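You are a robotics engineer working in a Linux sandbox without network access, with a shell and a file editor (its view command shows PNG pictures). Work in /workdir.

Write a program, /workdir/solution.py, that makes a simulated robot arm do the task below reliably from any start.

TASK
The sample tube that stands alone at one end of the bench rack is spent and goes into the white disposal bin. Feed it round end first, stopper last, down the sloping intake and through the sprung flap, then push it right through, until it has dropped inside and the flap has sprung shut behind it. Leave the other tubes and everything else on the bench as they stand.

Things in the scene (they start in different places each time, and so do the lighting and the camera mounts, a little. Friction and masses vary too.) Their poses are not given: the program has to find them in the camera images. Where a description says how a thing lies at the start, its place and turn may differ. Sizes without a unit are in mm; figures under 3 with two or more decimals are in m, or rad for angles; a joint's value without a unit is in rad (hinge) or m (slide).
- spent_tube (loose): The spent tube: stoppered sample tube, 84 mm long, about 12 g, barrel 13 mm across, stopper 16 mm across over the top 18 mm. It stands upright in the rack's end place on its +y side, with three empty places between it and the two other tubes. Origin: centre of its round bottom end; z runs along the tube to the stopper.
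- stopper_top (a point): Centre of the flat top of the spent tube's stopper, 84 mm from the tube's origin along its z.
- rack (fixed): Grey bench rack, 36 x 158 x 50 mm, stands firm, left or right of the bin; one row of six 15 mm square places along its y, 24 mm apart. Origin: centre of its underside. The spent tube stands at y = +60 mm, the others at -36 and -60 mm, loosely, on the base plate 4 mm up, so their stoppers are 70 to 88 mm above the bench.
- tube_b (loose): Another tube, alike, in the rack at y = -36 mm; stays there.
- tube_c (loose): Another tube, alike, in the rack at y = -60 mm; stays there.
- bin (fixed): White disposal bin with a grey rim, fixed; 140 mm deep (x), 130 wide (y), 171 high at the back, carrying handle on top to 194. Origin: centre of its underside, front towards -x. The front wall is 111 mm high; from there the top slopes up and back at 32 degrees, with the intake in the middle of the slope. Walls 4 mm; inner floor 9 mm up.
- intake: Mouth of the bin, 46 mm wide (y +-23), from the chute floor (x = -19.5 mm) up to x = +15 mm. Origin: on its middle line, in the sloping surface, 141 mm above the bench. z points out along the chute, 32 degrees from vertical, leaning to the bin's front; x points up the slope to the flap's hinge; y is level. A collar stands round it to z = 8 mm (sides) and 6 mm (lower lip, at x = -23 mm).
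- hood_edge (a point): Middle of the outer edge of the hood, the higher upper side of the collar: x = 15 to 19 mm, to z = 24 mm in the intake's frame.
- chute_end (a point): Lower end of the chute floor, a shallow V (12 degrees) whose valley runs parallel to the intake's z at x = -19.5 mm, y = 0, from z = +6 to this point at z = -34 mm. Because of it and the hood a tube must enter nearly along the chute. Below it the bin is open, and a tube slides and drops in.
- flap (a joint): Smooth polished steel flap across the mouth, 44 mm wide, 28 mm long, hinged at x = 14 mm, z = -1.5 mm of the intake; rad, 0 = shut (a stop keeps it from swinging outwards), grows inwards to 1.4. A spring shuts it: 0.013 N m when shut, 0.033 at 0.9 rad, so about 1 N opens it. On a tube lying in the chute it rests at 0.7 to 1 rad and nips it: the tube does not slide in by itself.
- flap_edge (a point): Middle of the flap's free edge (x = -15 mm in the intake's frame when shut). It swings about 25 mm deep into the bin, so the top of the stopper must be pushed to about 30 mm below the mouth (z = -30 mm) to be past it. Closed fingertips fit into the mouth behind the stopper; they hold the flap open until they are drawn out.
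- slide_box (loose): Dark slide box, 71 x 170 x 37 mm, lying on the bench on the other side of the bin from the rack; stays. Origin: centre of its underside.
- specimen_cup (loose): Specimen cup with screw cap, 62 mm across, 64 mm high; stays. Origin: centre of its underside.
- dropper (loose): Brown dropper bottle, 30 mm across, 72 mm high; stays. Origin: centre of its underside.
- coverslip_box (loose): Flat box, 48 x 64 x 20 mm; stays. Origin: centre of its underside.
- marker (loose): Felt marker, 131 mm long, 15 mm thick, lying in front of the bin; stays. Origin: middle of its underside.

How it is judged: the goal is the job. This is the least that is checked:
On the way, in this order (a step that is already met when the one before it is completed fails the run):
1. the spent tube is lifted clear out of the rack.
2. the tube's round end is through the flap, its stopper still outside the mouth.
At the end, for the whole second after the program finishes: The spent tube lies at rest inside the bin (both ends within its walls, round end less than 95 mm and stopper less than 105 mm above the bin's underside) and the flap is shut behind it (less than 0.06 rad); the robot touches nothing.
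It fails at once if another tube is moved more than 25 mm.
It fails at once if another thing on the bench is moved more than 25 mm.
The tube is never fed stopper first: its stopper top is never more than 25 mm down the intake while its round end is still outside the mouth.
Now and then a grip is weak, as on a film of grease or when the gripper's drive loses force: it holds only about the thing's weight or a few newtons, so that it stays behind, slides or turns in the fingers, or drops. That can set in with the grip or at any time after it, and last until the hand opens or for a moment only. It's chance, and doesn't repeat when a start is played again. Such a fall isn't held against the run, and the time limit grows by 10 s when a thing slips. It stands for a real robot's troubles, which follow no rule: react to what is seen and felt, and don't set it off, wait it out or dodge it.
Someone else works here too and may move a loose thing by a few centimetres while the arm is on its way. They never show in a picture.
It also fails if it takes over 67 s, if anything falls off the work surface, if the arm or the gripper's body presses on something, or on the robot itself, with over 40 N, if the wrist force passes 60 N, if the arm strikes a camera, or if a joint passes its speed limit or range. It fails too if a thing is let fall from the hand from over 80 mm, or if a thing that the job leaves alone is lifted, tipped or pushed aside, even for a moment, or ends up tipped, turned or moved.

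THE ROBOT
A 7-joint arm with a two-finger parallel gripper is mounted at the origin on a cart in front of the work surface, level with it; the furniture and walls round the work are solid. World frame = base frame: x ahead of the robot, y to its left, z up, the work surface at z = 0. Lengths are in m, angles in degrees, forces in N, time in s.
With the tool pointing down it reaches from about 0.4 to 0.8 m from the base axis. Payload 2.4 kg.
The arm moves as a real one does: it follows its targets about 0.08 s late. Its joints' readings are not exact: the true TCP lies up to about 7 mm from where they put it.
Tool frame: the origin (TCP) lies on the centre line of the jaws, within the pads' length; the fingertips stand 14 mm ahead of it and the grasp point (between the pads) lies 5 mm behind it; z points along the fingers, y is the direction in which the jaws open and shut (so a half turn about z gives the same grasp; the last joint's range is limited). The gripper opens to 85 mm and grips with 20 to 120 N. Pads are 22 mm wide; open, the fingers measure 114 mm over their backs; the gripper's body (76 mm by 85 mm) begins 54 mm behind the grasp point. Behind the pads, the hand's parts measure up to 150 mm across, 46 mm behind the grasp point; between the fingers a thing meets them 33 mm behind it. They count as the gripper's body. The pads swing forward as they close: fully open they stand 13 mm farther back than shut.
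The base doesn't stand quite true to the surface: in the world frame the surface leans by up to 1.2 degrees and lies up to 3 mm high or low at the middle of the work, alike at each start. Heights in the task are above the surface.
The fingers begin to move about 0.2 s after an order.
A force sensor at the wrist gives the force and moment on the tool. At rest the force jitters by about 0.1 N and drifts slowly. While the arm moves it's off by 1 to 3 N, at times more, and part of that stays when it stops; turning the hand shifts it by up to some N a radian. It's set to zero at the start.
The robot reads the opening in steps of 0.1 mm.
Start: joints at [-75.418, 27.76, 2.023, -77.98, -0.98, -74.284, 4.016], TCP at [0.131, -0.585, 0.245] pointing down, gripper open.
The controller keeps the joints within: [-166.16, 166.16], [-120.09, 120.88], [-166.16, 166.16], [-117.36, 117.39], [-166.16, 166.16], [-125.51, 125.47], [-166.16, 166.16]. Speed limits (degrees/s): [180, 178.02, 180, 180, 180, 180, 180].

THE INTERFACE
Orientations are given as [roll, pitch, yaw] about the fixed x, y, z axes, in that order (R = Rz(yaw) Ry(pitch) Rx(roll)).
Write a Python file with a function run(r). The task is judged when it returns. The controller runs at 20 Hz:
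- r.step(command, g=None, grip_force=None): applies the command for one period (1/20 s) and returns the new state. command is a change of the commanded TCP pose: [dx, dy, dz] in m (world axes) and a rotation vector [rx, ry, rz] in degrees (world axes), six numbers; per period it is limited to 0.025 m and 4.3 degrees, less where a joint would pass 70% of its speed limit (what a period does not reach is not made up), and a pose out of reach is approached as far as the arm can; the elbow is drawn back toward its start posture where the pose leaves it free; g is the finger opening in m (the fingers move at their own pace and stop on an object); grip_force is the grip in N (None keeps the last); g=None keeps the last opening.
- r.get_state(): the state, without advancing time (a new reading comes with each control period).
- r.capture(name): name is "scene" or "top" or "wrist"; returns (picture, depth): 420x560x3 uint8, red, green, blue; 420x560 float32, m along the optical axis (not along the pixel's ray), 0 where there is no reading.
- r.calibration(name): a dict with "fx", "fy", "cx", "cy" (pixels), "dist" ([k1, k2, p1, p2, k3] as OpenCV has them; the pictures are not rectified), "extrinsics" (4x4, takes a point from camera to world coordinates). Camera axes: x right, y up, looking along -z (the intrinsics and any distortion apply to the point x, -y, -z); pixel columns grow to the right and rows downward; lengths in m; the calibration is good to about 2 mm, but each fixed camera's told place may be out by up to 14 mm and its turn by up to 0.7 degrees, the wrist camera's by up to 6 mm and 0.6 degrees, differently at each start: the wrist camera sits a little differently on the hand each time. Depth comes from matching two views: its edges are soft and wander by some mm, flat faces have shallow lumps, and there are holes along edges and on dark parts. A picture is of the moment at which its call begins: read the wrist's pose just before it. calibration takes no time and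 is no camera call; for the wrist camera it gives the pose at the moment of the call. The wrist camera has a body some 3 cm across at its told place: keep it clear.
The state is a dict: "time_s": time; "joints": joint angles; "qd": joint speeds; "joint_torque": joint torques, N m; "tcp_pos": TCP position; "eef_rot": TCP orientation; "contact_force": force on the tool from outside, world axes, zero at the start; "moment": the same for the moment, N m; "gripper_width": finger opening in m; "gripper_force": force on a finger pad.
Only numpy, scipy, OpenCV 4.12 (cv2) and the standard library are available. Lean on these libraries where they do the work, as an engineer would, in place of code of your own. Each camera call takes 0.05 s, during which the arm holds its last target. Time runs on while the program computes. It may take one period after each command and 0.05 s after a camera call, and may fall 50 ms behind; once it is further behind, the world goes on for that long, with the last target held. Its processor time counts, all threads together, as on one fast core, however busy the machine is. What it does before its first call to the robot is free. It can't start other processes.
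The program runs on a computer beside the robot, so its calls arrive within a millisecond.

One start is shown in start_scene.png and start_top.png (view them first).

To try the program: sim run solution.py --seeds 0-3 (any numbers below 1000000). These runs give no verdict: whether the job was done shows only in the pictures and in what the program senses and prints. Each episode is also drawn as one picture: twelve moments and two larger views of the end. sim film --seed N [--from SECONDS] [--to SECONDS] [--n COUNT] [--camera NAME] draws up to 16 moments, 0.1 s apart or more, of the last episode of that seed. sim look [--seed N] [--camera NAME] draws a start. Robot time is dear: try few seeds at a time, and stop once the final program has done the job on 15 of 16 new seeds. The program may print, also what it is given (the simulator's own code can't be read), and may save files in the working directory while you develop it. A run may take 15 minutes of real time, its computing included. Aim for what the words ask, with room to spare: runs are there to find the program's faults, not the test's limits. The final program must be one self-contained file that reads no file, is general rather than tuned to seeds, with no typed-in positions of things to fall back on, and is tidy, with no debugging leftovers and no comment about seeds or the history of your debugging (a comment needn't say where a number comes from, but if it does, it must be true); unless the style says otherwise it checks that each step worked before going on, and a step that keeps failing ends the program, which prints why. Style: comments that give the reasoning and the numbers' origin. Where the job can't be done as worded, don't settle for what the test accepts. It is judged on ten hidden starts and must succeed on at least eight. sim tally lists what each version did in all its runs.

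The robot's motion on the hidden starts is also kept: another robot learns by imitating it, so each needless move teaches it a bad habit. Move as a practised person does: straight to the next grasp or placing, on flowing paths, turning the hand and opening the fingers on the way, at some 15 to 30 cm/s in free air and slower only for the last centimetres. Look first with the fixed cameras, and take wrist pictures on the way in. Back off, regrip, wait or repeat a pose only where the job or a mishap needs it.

View /workdir/start_scene.png

View /workdir/start_top.png

```bash
cd /workdir; ls -la; sim --help; sim run --help; sim film --help; sim look --help; python3 -c "import cv2, scipy, numpy; print(cv2.__version__, scipy.__version__, numpy.__version__)"; nproc; pip list 2>/dev/null
```

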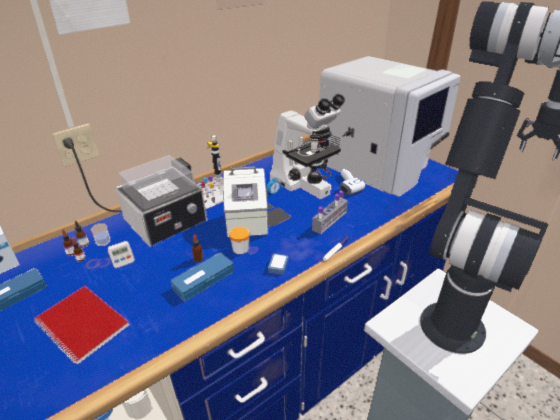

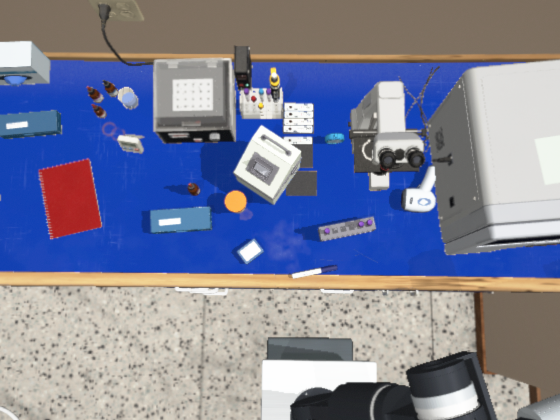

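```text
total 696
drwxr-xr-x  3 agent agent   4096 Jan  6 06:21 .
drwxr-xr-x 23 root  root    4096 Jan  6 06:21 ..
drwxr-xr-x  2 agent agent   4096 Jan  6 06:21 pics
-rw-r--r--  1 agent agent 385751 Jan  1  1970 start_scene.png
-rw-r--r--  1 agent agent 308148 Jan  1  1970 start_top.png
usage: sim [-h] {run,look,film,tally} ...

positional arguments:
  {run,look,film,tally}

options:
  -h, --help            show this help message and exit
usage: sim run [-h] [--seeds SEEDS] [--film] program

positional arguments:
  program

options:
  -h, --help     show this help message and exit
  --seeds SEEDS
  --film
usage: sim film [-h] [--seed SEED] [--from START] [--to STOP] [--n N]
                [--camera CAMERA]

options:
  -h, --help       show this help message and exit
  --seed SEED
  --from START
  --to STOP
  --n N
  --camera CAMERA
usage: sim look [-h] [--seed SEED] [--camera CAMERA]

options:
  -h, --help       show this help message and exit
  --seed SEED
  --camera CAMERA
4.12.0 1.16.1 2.3.5
4
```

```bash
cd /workdir; mkdir -p dev data; cat > dev/grab.py <<'E'
import numpy as np, pickle, time, os
def run(r):
    d={'state':r.get_state()}
    for n in ['top','scene','wrist']:
        d[n]=r.capture(n); d[n+'_cal']=r.calibration(n)
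    k=len(os.listdir('/workdir/data'))
    pickle.dump(d,open('/workdir/data/start_%03d.pkl'%k,'wb'))
    if k==0:
        print(d['state'])
        for n in ['top','scene','wrist']: print(n,d[n+'_cal'])
E
sim run dev/grab.py --seeds 0-7; ls data pics
```

```text
seed 0: ran (1.45 s)
  peaks (forces smoothed over 0.04 s; joint_speed as a share of its limit): {'wrist_N': 0.03, 'joint_speed': 0.0}
  printed:
    {'time_s': 0.0, 'joints': array([-75.41893905,  27.76084986,   2.02665265, -78.02895915,
            -0.97458557, -74.28410401,   4.01659881]), 'qd': array([-0.13369629, -0.06761196, -0.13252641, -0.00104729,  0.04236597,
            0.17991823,  0.01208017]), 'joint_torque': array([ 7.74442533e-02, -3.93436784e+01, -1.53708695e+00,  1.42133712e+01,
           -6.26661772e-01, -5.40938850e-03,  2.81142996e-02]), 'tcp_pos': array([ 0.13137527, -0.58505521,  0.24490547]), 'eef_rot': array([-1.79998030e+02,  5.72180468e-02, -7.73421356e+01]), 'contact_force': array([0., 0., 0.]), 'moment': array([-0.00405777, -0.00262471, -0.00610352]), 'gripper_force': 0.0, 'gripper_width': 0.085384}
    top {'fx': 561.961276523047, 'fy': 561.961276523047, 'cx': 281.39226685044366, 'cy': 213.3915249706533, 'dist': array([0.04690575, 0.        , 0.        , 0.        , 0.        ]), 'extrinsics': array([[-0.00319417,  0.98545158, -0.16992638,  0.30484231],
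           [-0.99975783, -0.00684689, -0.02091422,  0.1034649 ],
           [-0.02177341,  0.16981843,  0.9852348 ,  1.6361645 ],
           [ 0.        ,  0.        ,  0.        ,  1.        ]])}
    scene {'fx': 403.00074354495916, 'fy': 403.00074354495916, 'cx': 274.6603869610812, 'cy': 210.33796173939234, 'dist': array([-0.06604186,  0.        ,  0.        ,  0.        ,  0.        ]), 'extrinsics': array([[-0.63043793,  0.43963703, -0.63974002, -0.2463635 ],
           [-0.77599815, -0.37750548,  0.50528851,  0.70929797],
           [-0.01936183,  0.81499012,  0.5791513 ,  0.81436952],
           [ 0.        ,  0.        ,  0.        ,  1.        ]])}
    wrist {'fx': 412.8421264940686, 'fy': 412.8421264940686, 'cx': 278.4855454960292, 'cy': 213.86458738532846, 'dist': array([-0.10118192,  0.        ,  0.        ,  0.        ,  0.        ]), 'extrinsics': array([[-9.75687586e-01,  2.07297469e-01,  7.11441784e-02,
             1.35425682e-01],
           [-2.19165109e-01, -9.21922578e-01, -3.19414174e-01,
            -6.70341311e-01],
           [-6.24325414e-04, -3.27240766e-01,  9.44940787e-01,
             3.73602821e-01],
           [ 0.00000000e+00,  0.00000000e+00,  0.00000000e+00,
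             1.00000000e+00]])}
seed 1: ran (1.45 s)
  peaks (forces smoothed over 0.04 s; joint_speed as a share of its limit): {'wrist_N': 0.03, 'joint_speed': 0.0}
seed 2: ran (1.45 s)
  peaks (forces smoothed over 0.04 s; joint_speed as a share of its limit): {'wrist_N': 0.03, 'joint_speed': 0.0}
seed 3: ran (1.45 s)
  peaks (forces smoothed over 0.04 s; joint_speed as a share of its limit): {'wrist_N': 0.03, 'joint_speed': 0.0}
seed 4: ran (1.45 s)
  peaks (forces smoothed over 0.04 s; joint_speed as a share of its limit): {'wrist_N': 0.03, 'joint_speed': 0.0}
seed 5: ran (1.45 s)
  peaks (forces smoothed over 0.04 s; joint_speed as a share of its limit): {'wrist_N': 0.03, 'joint_speed': 0.0}
seed 6: ran (1.45 s)
  peaks (forces smoothed over 0.04 s; joint_speed as a share of its limit): {'wrist_N': 0.03, 'joint_speed': 0.0}
seed 7: ran (1.45 s)
  peaks (forces smoothed over 0.04 s; joint_speed as a share of its limit): {'wrist_N': 0.03, 'joint_speed': 0.0}
8 run
data:
start_000.pkl
start_001.pkl
start_002.pkl
start_003.pkl
start_004.pkl
start_005.pkl
start_006.pkl
start_007.pkl

pics:
```

```bash
cd /workdir; cat > dev/v1.py <<'E'
import numpy as np, pickle, cv2
T=[];S=[]
for k in range(8):
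    d=pickle.load(open('data/start_%03d.pkl'%k,'rb'))
    T.append(cv2.resize(d['top'][0][60:300,110:450],None,fx=2,fy=2,interpolation=cv2.INTER_CUBIC))
    S.append(cv2.resize(d['scene'][0][110:330,90:430],None,fx=2,fy=2,interpolation=cv2.INTER_CUBIC))
    print(d['top_cal']['extrinsics'][:3,3],d['scene_cal']['extrinsics'][:3,3],d['top_cal']['fx'],d['state']['tcp_pos'])
for n,L in (('t',T),('s',S)):
    cv2.imwrite('pics/%s.png'%n,np.vstack([np.hstack(L[i:i+2]) for i in range(0,8,2)])[:,:,::-1])
d=pickle.load(open('data/start_000.pkl','rb'))
cv2.imwrite('pics/w.png',d['wrist'][0][:,:,::-1])
E
python3 dev/v1.py
```

View /workdir/pics/t.png

View /workdir/pics/s.png

View /workdir/pics/w.png

```text
[0.30484231 0.1034649  1.6361645 ] [-0.2463635   0.70929797  0.81436952] 561.961276523047 [ 0.13137527 -0.58505521  0.24490547]
[0.30233578 0.08465085 1.6564918 ] [-0.24143412  0.72896298  0.81974033] 561.961276523047 [ 0.13137612 -0.58505572  0.24490446]
[0.29472062 0.09572208 1.62538367] [-0.22673322  0.7299858   0.80923213] 561.961276523047 [ 0.1313753  -0.58505571  0.24490379]
[0.28801867 0.08462412 1.66326781] [-0.25359181  0.71544812  0.81499142] 561.961276523047 [ 0.13137719 -0.58505661  0.24490446]
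[0.2985489  0.09272135 1.61850344] [-0.23579452  0.7374698   0.83799878] 561.961276523047 [ 0.13137626 -0.58505643  0.24490487]
[0.27973729 0.07499018 1.65760843] [-0.22674598  0.74406878  0.8383437 ] 561.961276523047 [ 0.13137362 -0.58505688  0.24490551]
[0.29402892 0.10041156 1.62414509] [-0.2624375   0.72251732  0.80620799] 561.961276523047 [ 0.13137398 -0.5850542   0.24490288]
[0.27549244 0.0916723  1.65087779] [-0.23564392  0.74200031  0.81208631] 561.961276523047 [ 0.13137566 -0.58505401  0.24490436]
```

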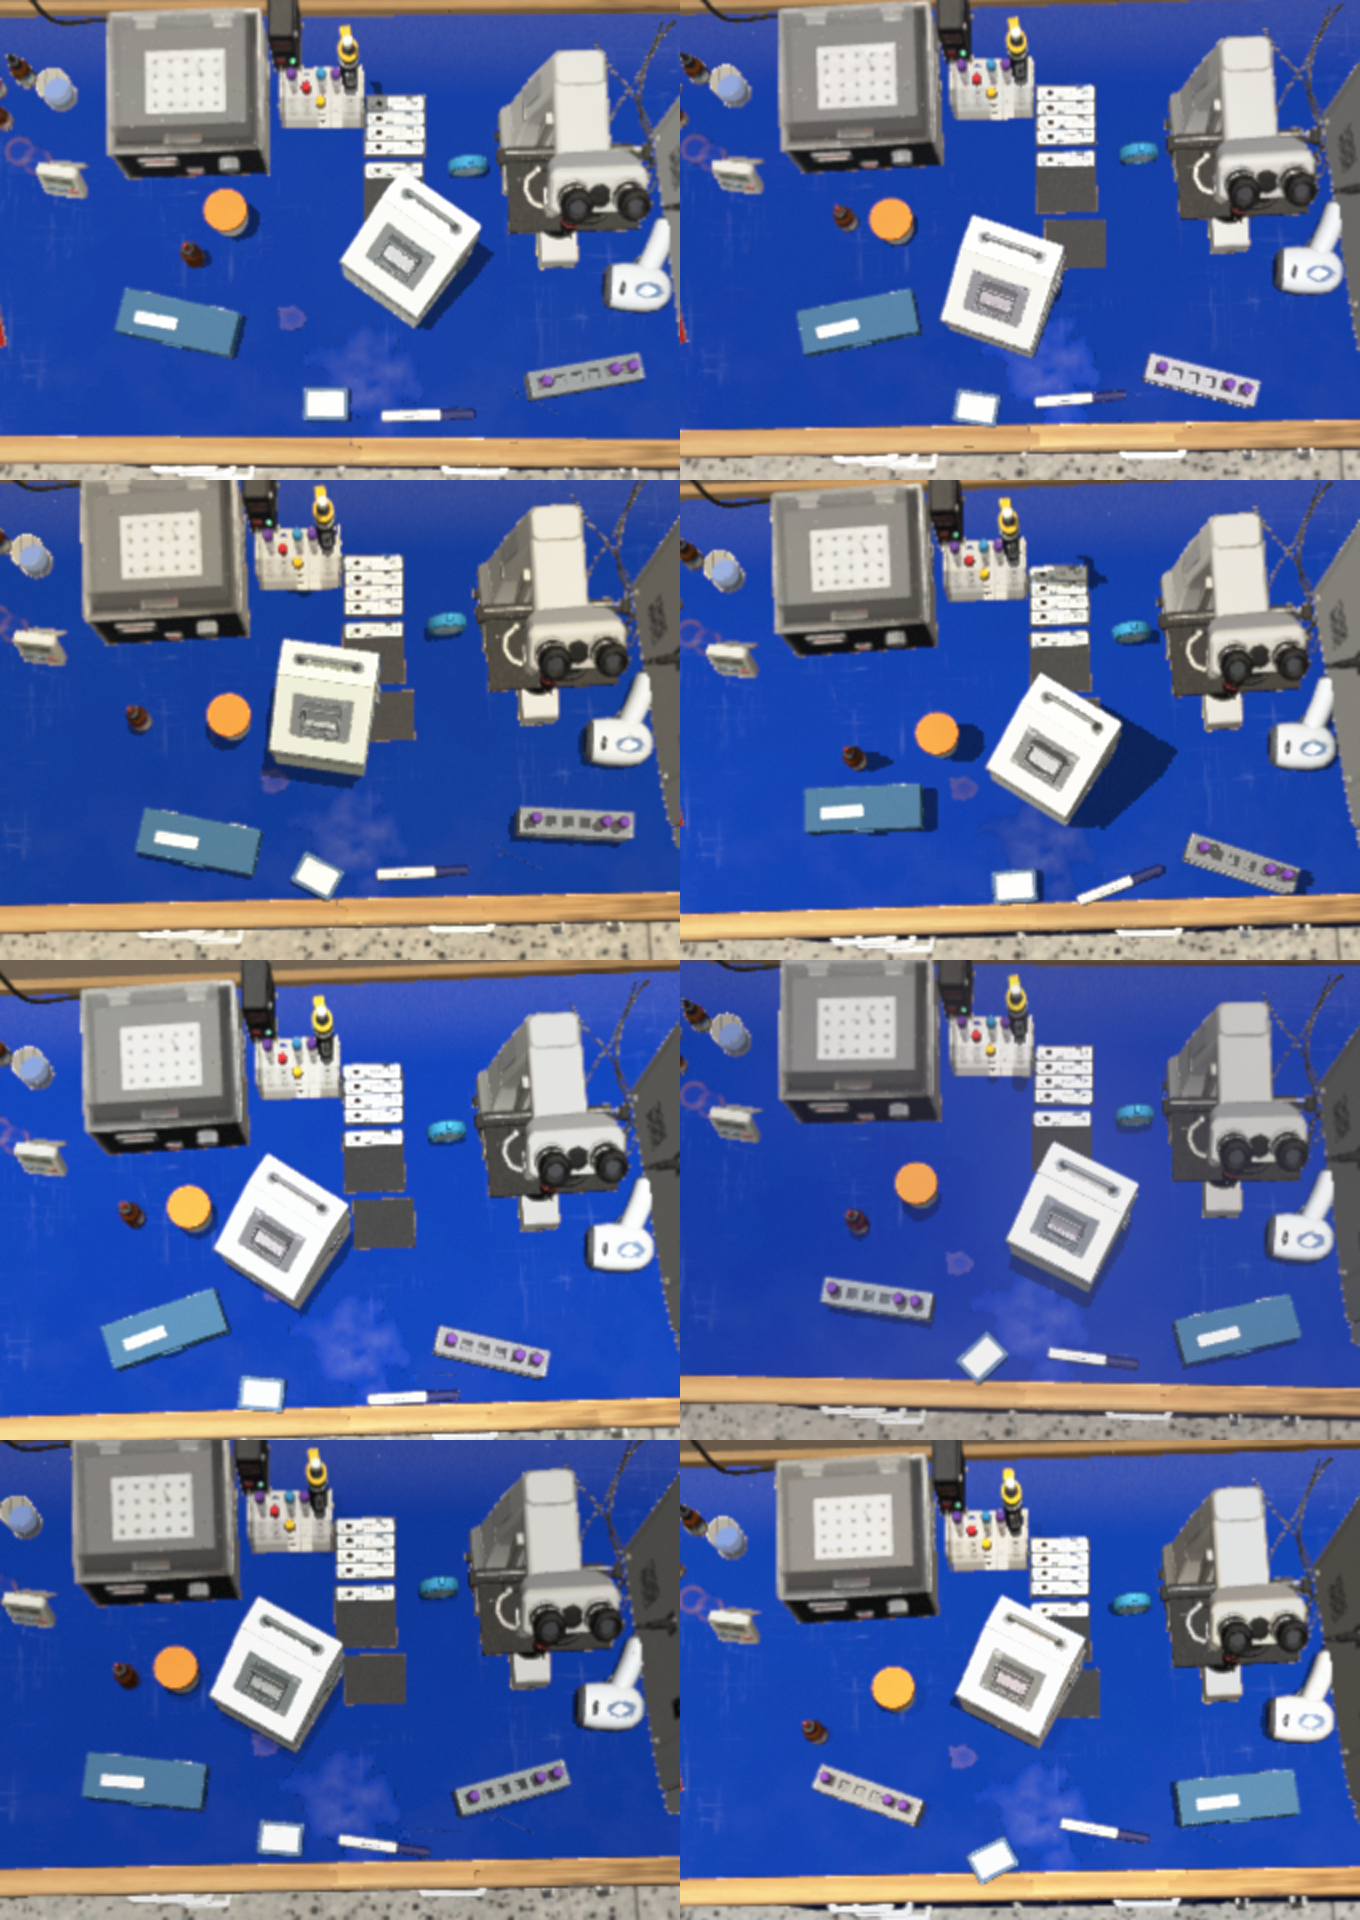

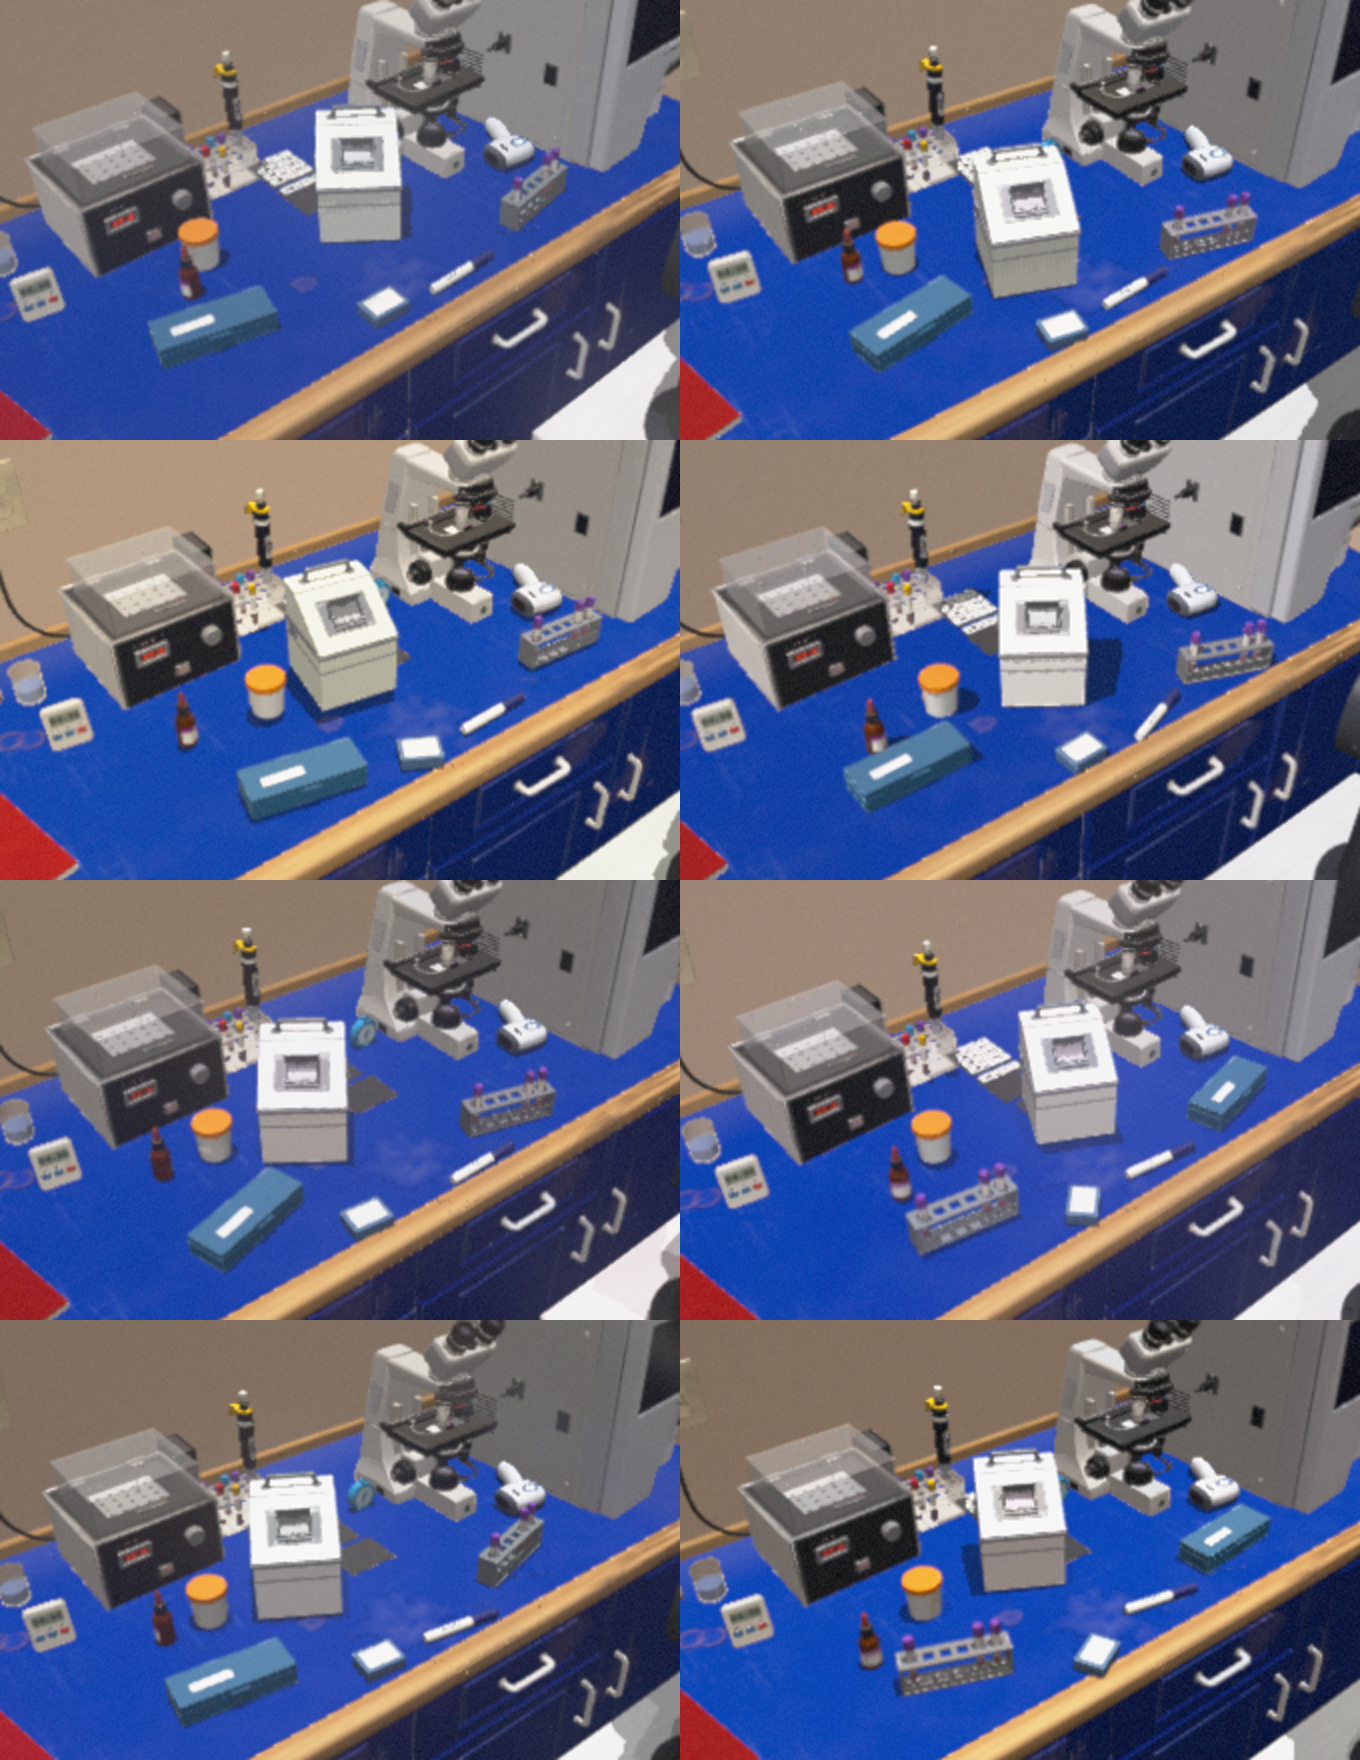

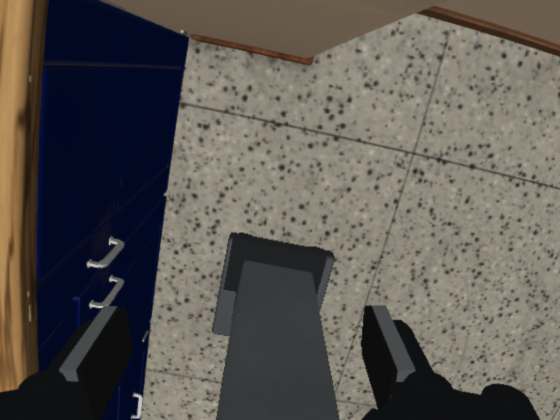

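```bash
cd /workdir; cat > dev/lib.py <<'E'
import numpy as np, cv2, pickle
from scipy.spatial.transform import Rotation as Rot
def rays(cal):
    K=np.array([[cal['fx'],0,cal['cx']],[0,cal['fy'],cal['cy']],[0,0,1]])
    u,v=np.meshgrid(np.arange(560.),np.arange(420.))
    n=cv2.undistortPoints(np.stack([u,v],-1).reshape(-1,1,2),K,np.array(cal['dist'])).reshape(420,560,2)
    return np.dstack([n[...,0],-n[...,1],-np.ones((420,560))])
def cloud(dep,cal):
    E=np.array(cal['extrinsics'])
    return (rays(cal)*dep[...,None])@E[:3,:3].T+E[:3,3]
def pose(s):
    T=np.eye(4);T[:3,:3]=Rot.from_euler('xyz',s['eef_rot'],degrees=True).as_matrix();T[:3,3]=s['tcp_pos'];return T
def cm(a,lo,hi,valid=None):
    im=cv2.applyColorMap(np.uint8(np.clip((a-lo)/(hi-lo),0,1)*255),cv2.COLORMAP_TURBO)
    if valid is not None: im[~valid]=0
    return im
E
cat > dev/v2.py <<'E'
from lib import *
np.set_printoptions(precision=4,suppress=True)
rows=[]
for k in range(8):
    d=pickle.load(open('data/start_%03d.pkl'%k,'rb'))
    X=np.linalg.inv(pose(d['state']))@d['wrist_cal']['extrinsics']
    print(X[:3,3],Rot.from_matrix(X[:3,:3]).as_euler('xyz',degrees=True),d['wrist_cal']['fx'],d['wrist_cal']['cx'])
    if k<2:
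        print(X)
        r=[]
        for n,sl in (('top',np.s_[60:300,110:450]),('scene',np.s_[100:340,90:430])):
            P=cloud(d[n][1],d[n+'_cal'])
            r.append(cv2.resize(cm(P[...,2],-.02,.22,d[n][1]>0)[sl],None,fx=2,fy=2,interpolation=0))
        rows.append(np.hstack(r))
rows.append(np.hstack([cm(d['wrist'][1],.08,.25,d['wrist'][1]>0),d['wrist'][0][...,::-1],np.zeros((420,240,3),np.uint8)]))
cv2.imwrite('pics/d.png',np.vstack(rows))
E
python3 dev/v2.py
```

View /workdir/pics/d.png

```text
[ 0.084   0.0147 -0.1288] [160.9558  -0.0338  89.9978] 412.8421264940686 278.4855454960292
[[ 0.      0.9453  0.3263  0.084 ]
 [ 1.     -0.0002  0.0005  0.0147]
 [ 0.0006  0.3263 -0.9453 -0.1288]
 [ 0.      0.      0.      1.    ]]
[ 0.084   0.0147 -0.1288] [160.9557  -0.0337  89.9979] 412.8421264940686 278.4855454960292
[[ 0.      0.9453  0.3263  0.084 ]
 [ 1.     -0.0002  0.0005  0.0147]
 [ 0.0006  0.3263 -0.9453 -0.1288]
 [ 0.      0.      0.      1.    ]]
[ 0.084   0.0147 -0.1288] [160.9557  -0.0338  89.998 ] 412.8421264940686 278.4855454960292
[ 0.084   0.0147 -0.1288] [160.9556  -0.0339  89.9982] 412.8421264940686 278.4855454960292
[ 0.084   0.0147 -0.1288] [160.9556  -0.0338  89.9982] 412.8421264940686 278.4855454960292
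[ 0.084   0.0147 -0.1288] [160.9555  -0.034   89.9979] 412.8421264940686 278.4855454960292
[ 0.084   0.0147 -0.1288] [160.956   -0.0338  89.9979] 412.8421264940686 278.4855454960292
[ 0.084   0.0147 -0.1288] [160.9559  -0.0338  89.9982] 412.8421264940686 278.4855454960292
```

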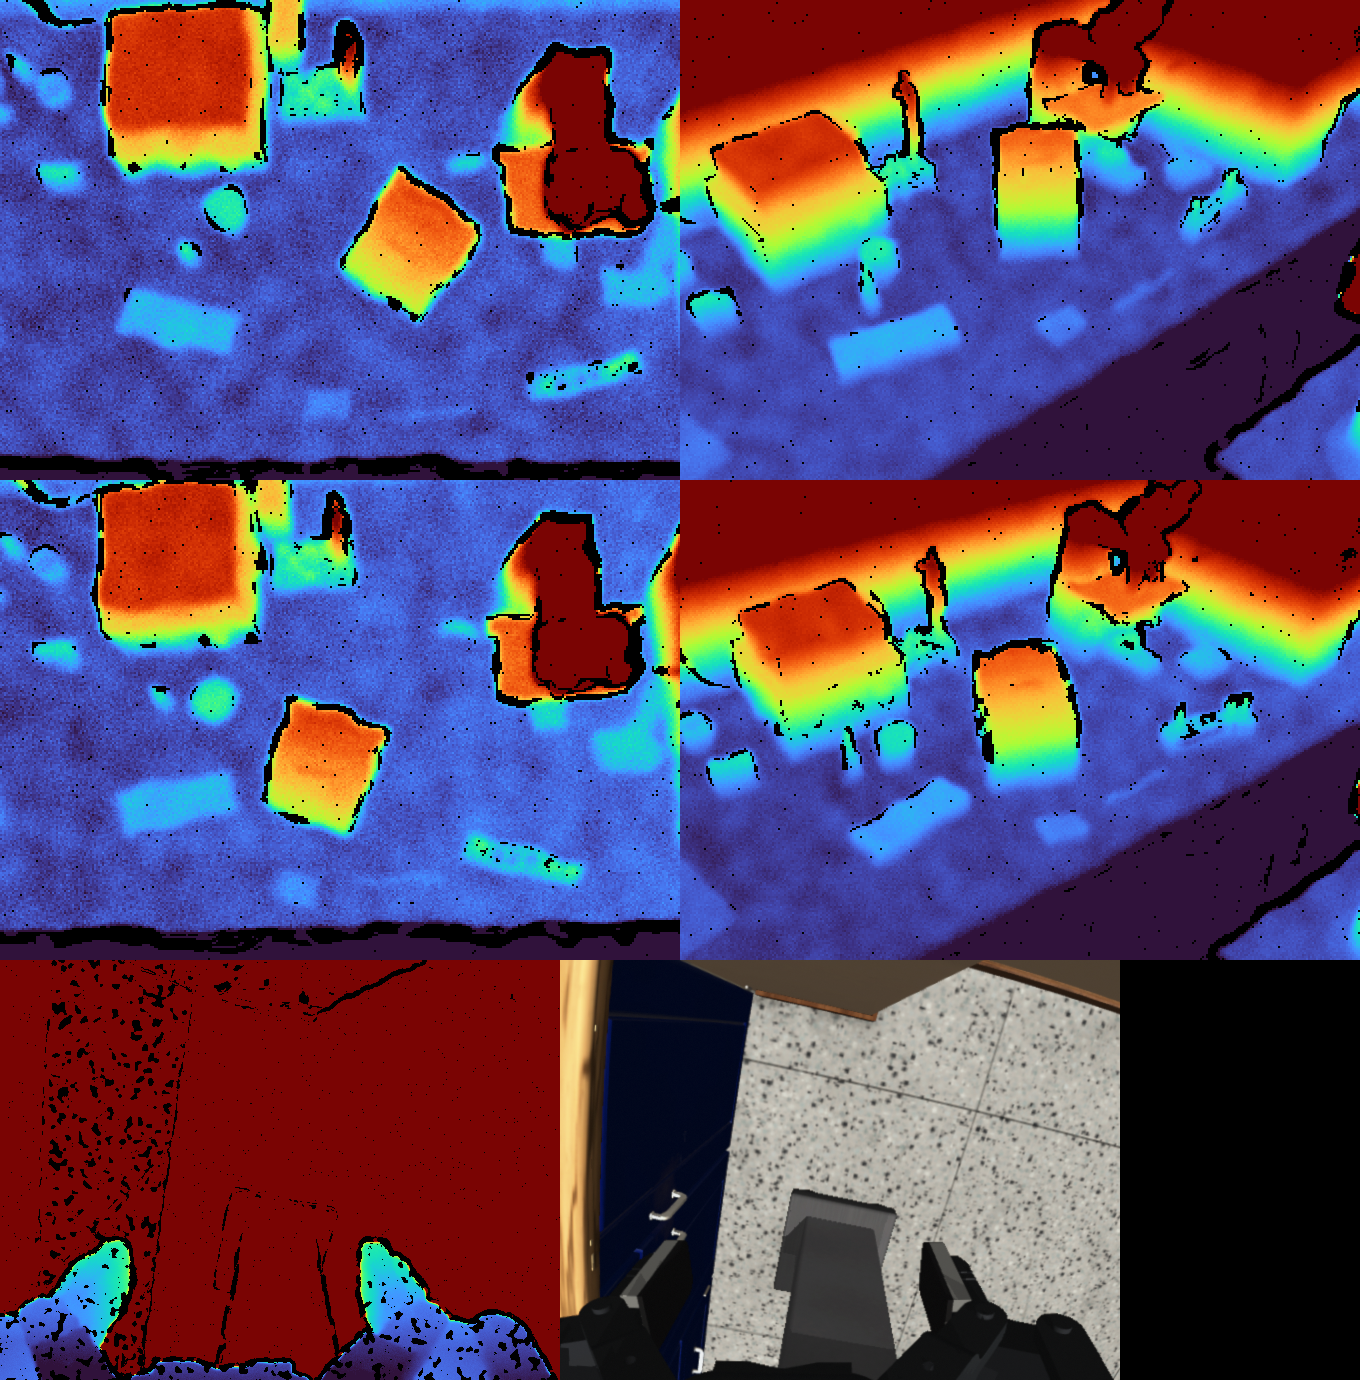

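```bash
cd /workdir; cat > dev/v3.py <<'E'
from lib import *
rows=[]
for k in range(4):
    d=pickle.load(open('data/start_%03d.pkl'%k,'rb'))
    im=d['wrist'][0][250:420]
    im=np.uint8(255*(im/255.)**.55)
    rows.append(cv2.resize(im,None,fx=2.8,fy=2.8,interpolation=cv2.INTER_CUBIC))
cv2.imwrite('pics/w.png',np.vstack(rows)[...,::-1])
H=np.zeros((600,900))
for n in ('top','scene'):
    P=cloud(d[n][1],d[n+'_cal'])[d[n][1]>0]
    i=((1.0-P[:,0])/.002).astype(int);j=((0.9-P[:,1])/.002).astype(int)
    m=(i>=0)&(i<600)&(j>=0)&(j<900)
    np.maximum.at(H,(i[m],j[m]),P[m,2]+.02)
H=cv2.dilate(H,np.ones((2,2)))
im=cm(H-.02,-.02,.5,H>0)
for x in np.arange(0,1,.1):
    cv2.line(im,(0,int((1-x)/.002)),(899,int((1-x)/.002)),(99,99,99));cv2.putText(im,'%.1f'%x,(0,int((1-x)/.002)),0,.4,(255,255,255))
for y in np.arange(-.8,.9,.1):
    cv2.line(im,(int((.9-y)/.002),0),(int((.9-y)/.002),599),(99,99,99));cv2.putText(im,'%.1f'%y,(int((.9-y)/.002),595),0,.4,(255,255,255))
cv2.imwrite('pics/d.png',im)
E
python3 dev/v3.py
```

View /workdir/pics/w.png

View /workdir/pics/d.png

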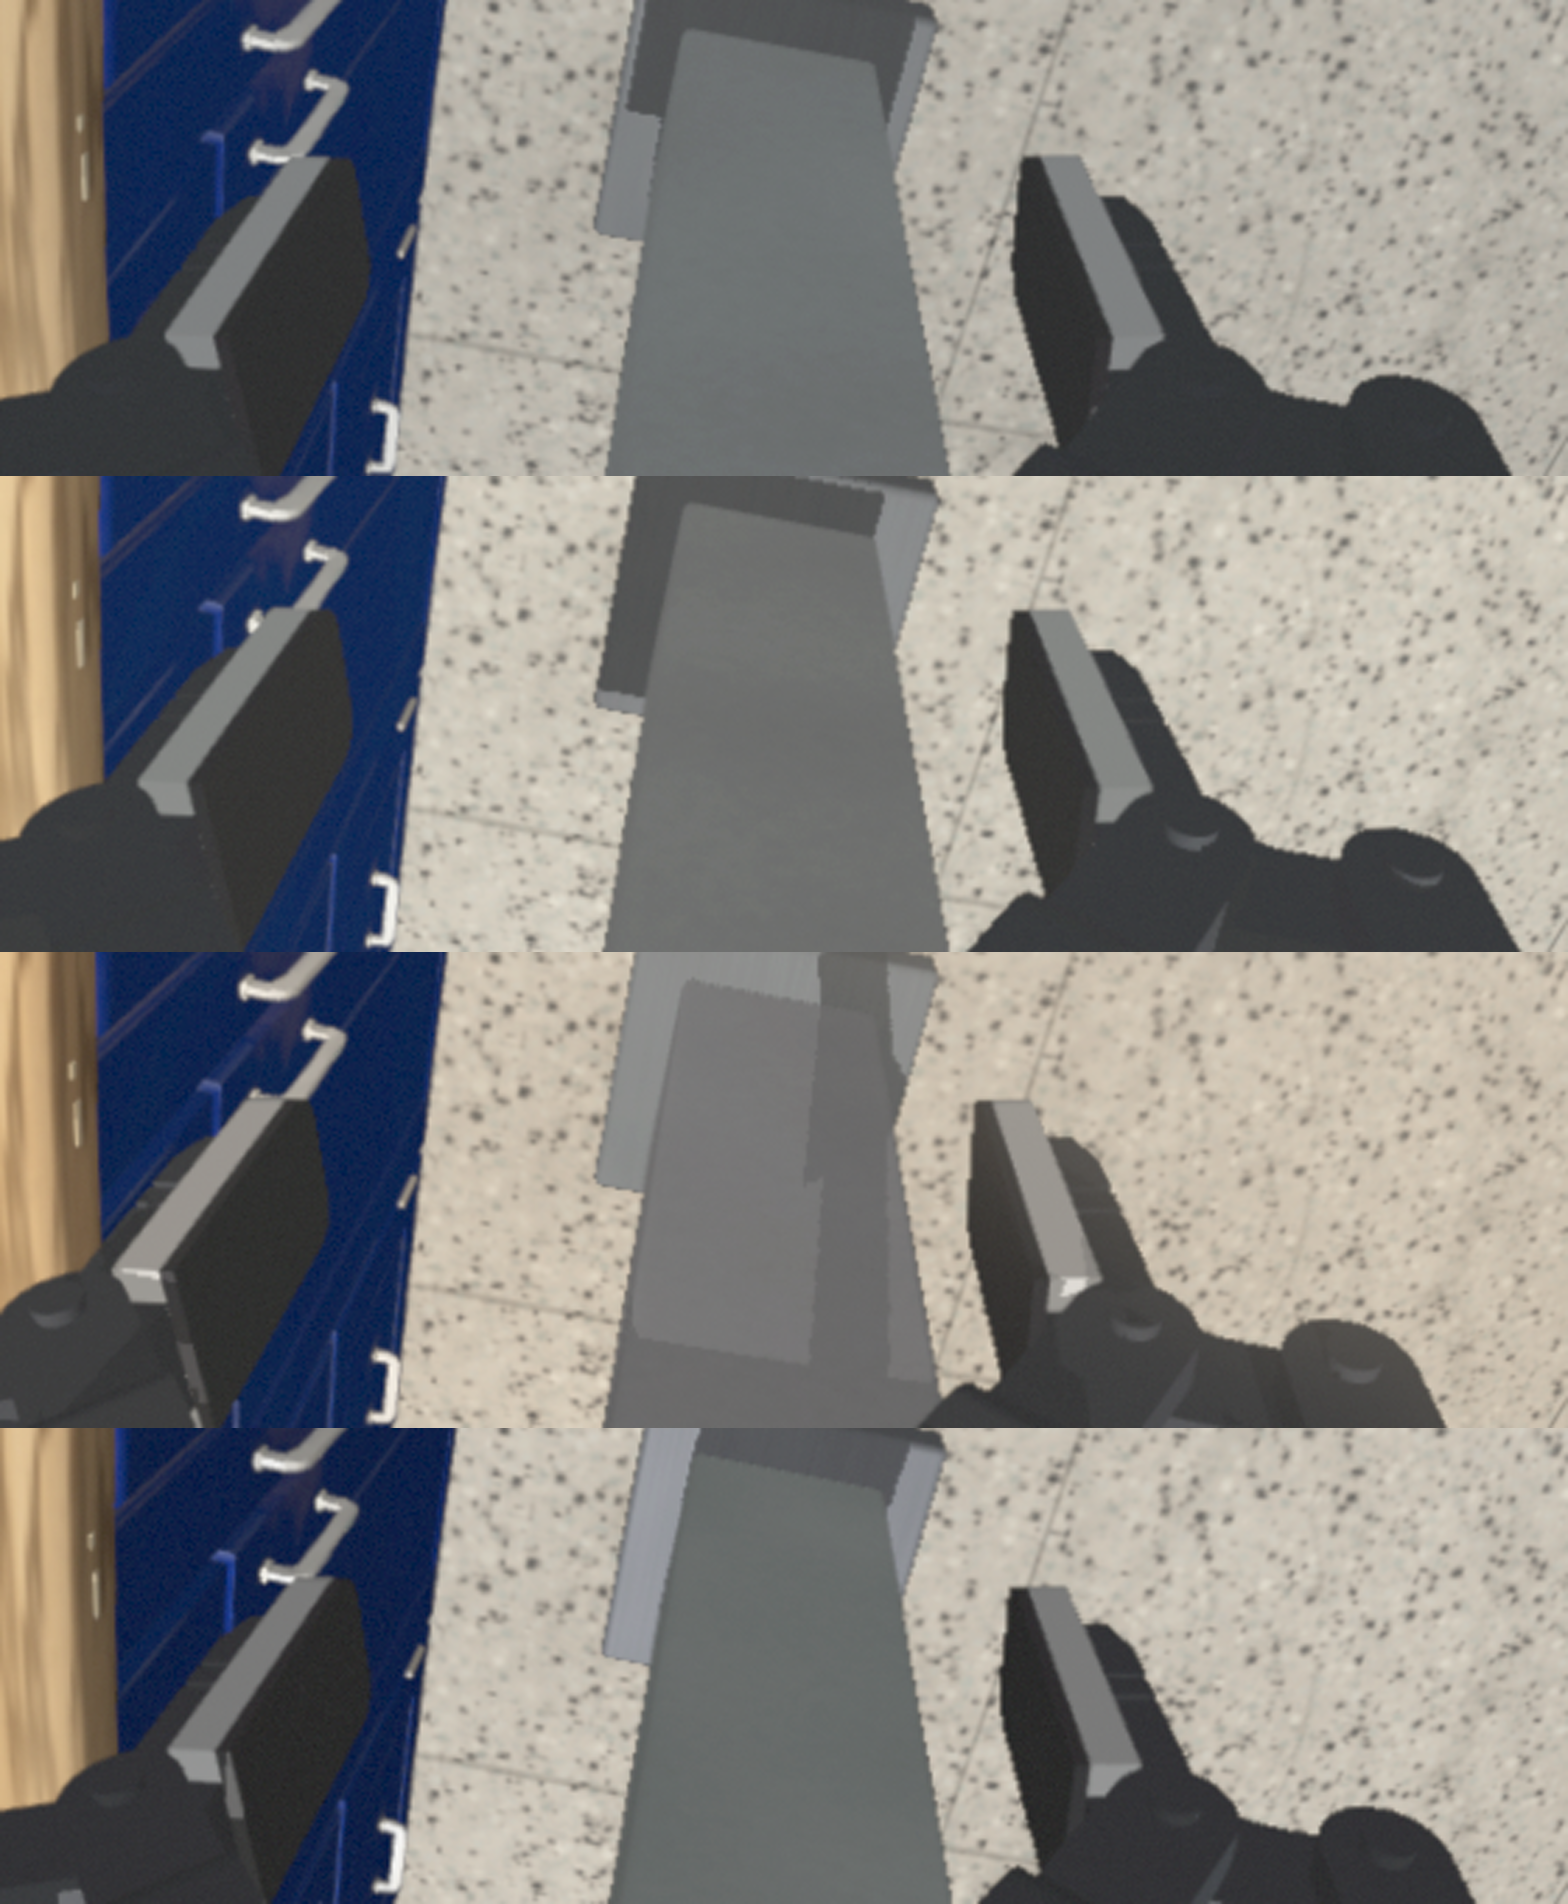

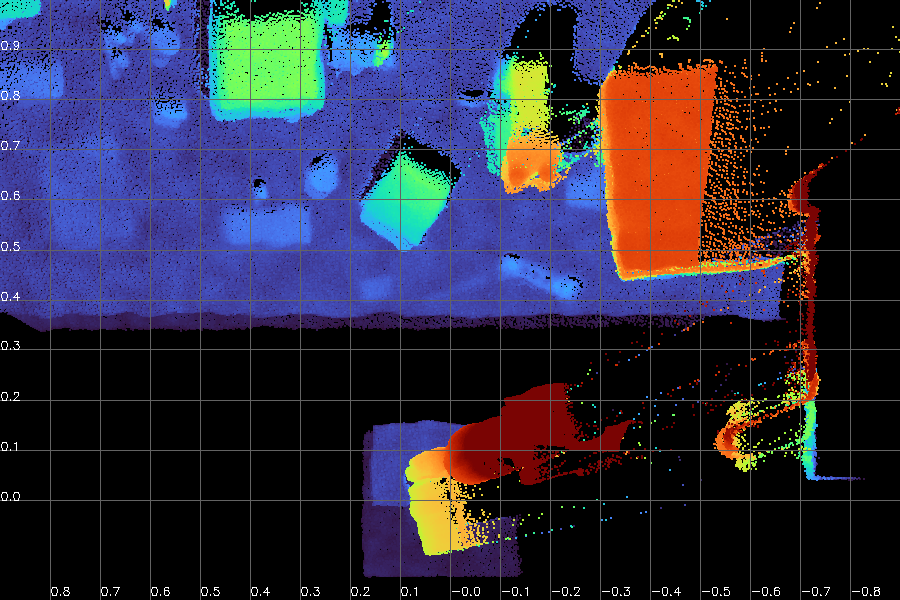

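```bash
cd /workdir; cat > dev/v4.py <<'E'
from lib import *
from scipy.optimize import least_squares
np.set_printoptions(precision=2,suppress=True)
d=pickle.load(open('data/start_000.pkl','rb'));cal=d['wrist_cal']
X=np.linalg.inv(pose(d['state']))@cal['extrinsics']
def proj(P,X):
    c=(P-X[:3,3])@X[:3,:3];x=c[:,0]/-c[:,2];y=c[:,1]/c[:,2];k=1+cal['dist'][0]*(x*x+y*y)
    return np.c_[cal['cx']+cal['fx']*x*k,cal['cy']+cal['fy']*y*k]
obs=np.array([(328,156),(293,156),(166,336),(214,338),(352,158),(371,268),(1040,156),(1081,156),(1164,337),(1113,338),(1022,157),(1012,265)],float)
obs=(obs+.5)/2.8-.5+[0,250]
def model(p):
    yi,yo,zb,c=p;o=[]
    for s in(-1,1):
        o+=[(11,s*yi,1),(11,s*yo,1),(11,s*yo,zb),(11,s*yi,zb),(11-c,s*42.7,1),(-11+c,s*42.7,1)]
    return np.array(o)/1000
def f(p):
    Y=X.copy();Y[:3,3]+=p[:3]/1000
    return (proj(model(p[3:]),Y)-obs).ravel()
s=least_squares(f,[0,0,0,44,49,-36,1]);print(s.x,s.fun.reshape(-1,2))
rows=[]
for k in (0,2,5,7):
    d=pickle.load(open('data/start_%03d.pkl'%k,'rb'))
    im=np.uint8(255*(d['wrist'][0]/255.)**.5)
    rows.append(cv2.resize(np.hstack([im[275:420,30:150],im[275:420,340:440]]),None,fx=4,fy=4,interpolation=cv2.INTER_CUBIC))
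cv2.imwrite('pics/w.png',np.vstack([np.hstack(rows[:2]),np.hstack(rows[2:])])[...,::-1])
E
python3 dev/v4.py
```

View /workdir/pics/w.png

```text
[  4.43  -2.47   3.02  45.07  50.14 -34.86   2.44] [[ 2.14 -2.95]
 [ 1.02 -3.22]
 [-0.98 -2.02]
 [-1.22 -1.92]
 [ 0.88  2.32]
 [ 0.39  2.14]
 [ 0.01 -1.91]
 [-0.52 -2.06]
 [ 0.13  1.01]
 [ 0.36  1.12]
 [-0.69  3.72]
 [-0.72  4.56]]
```

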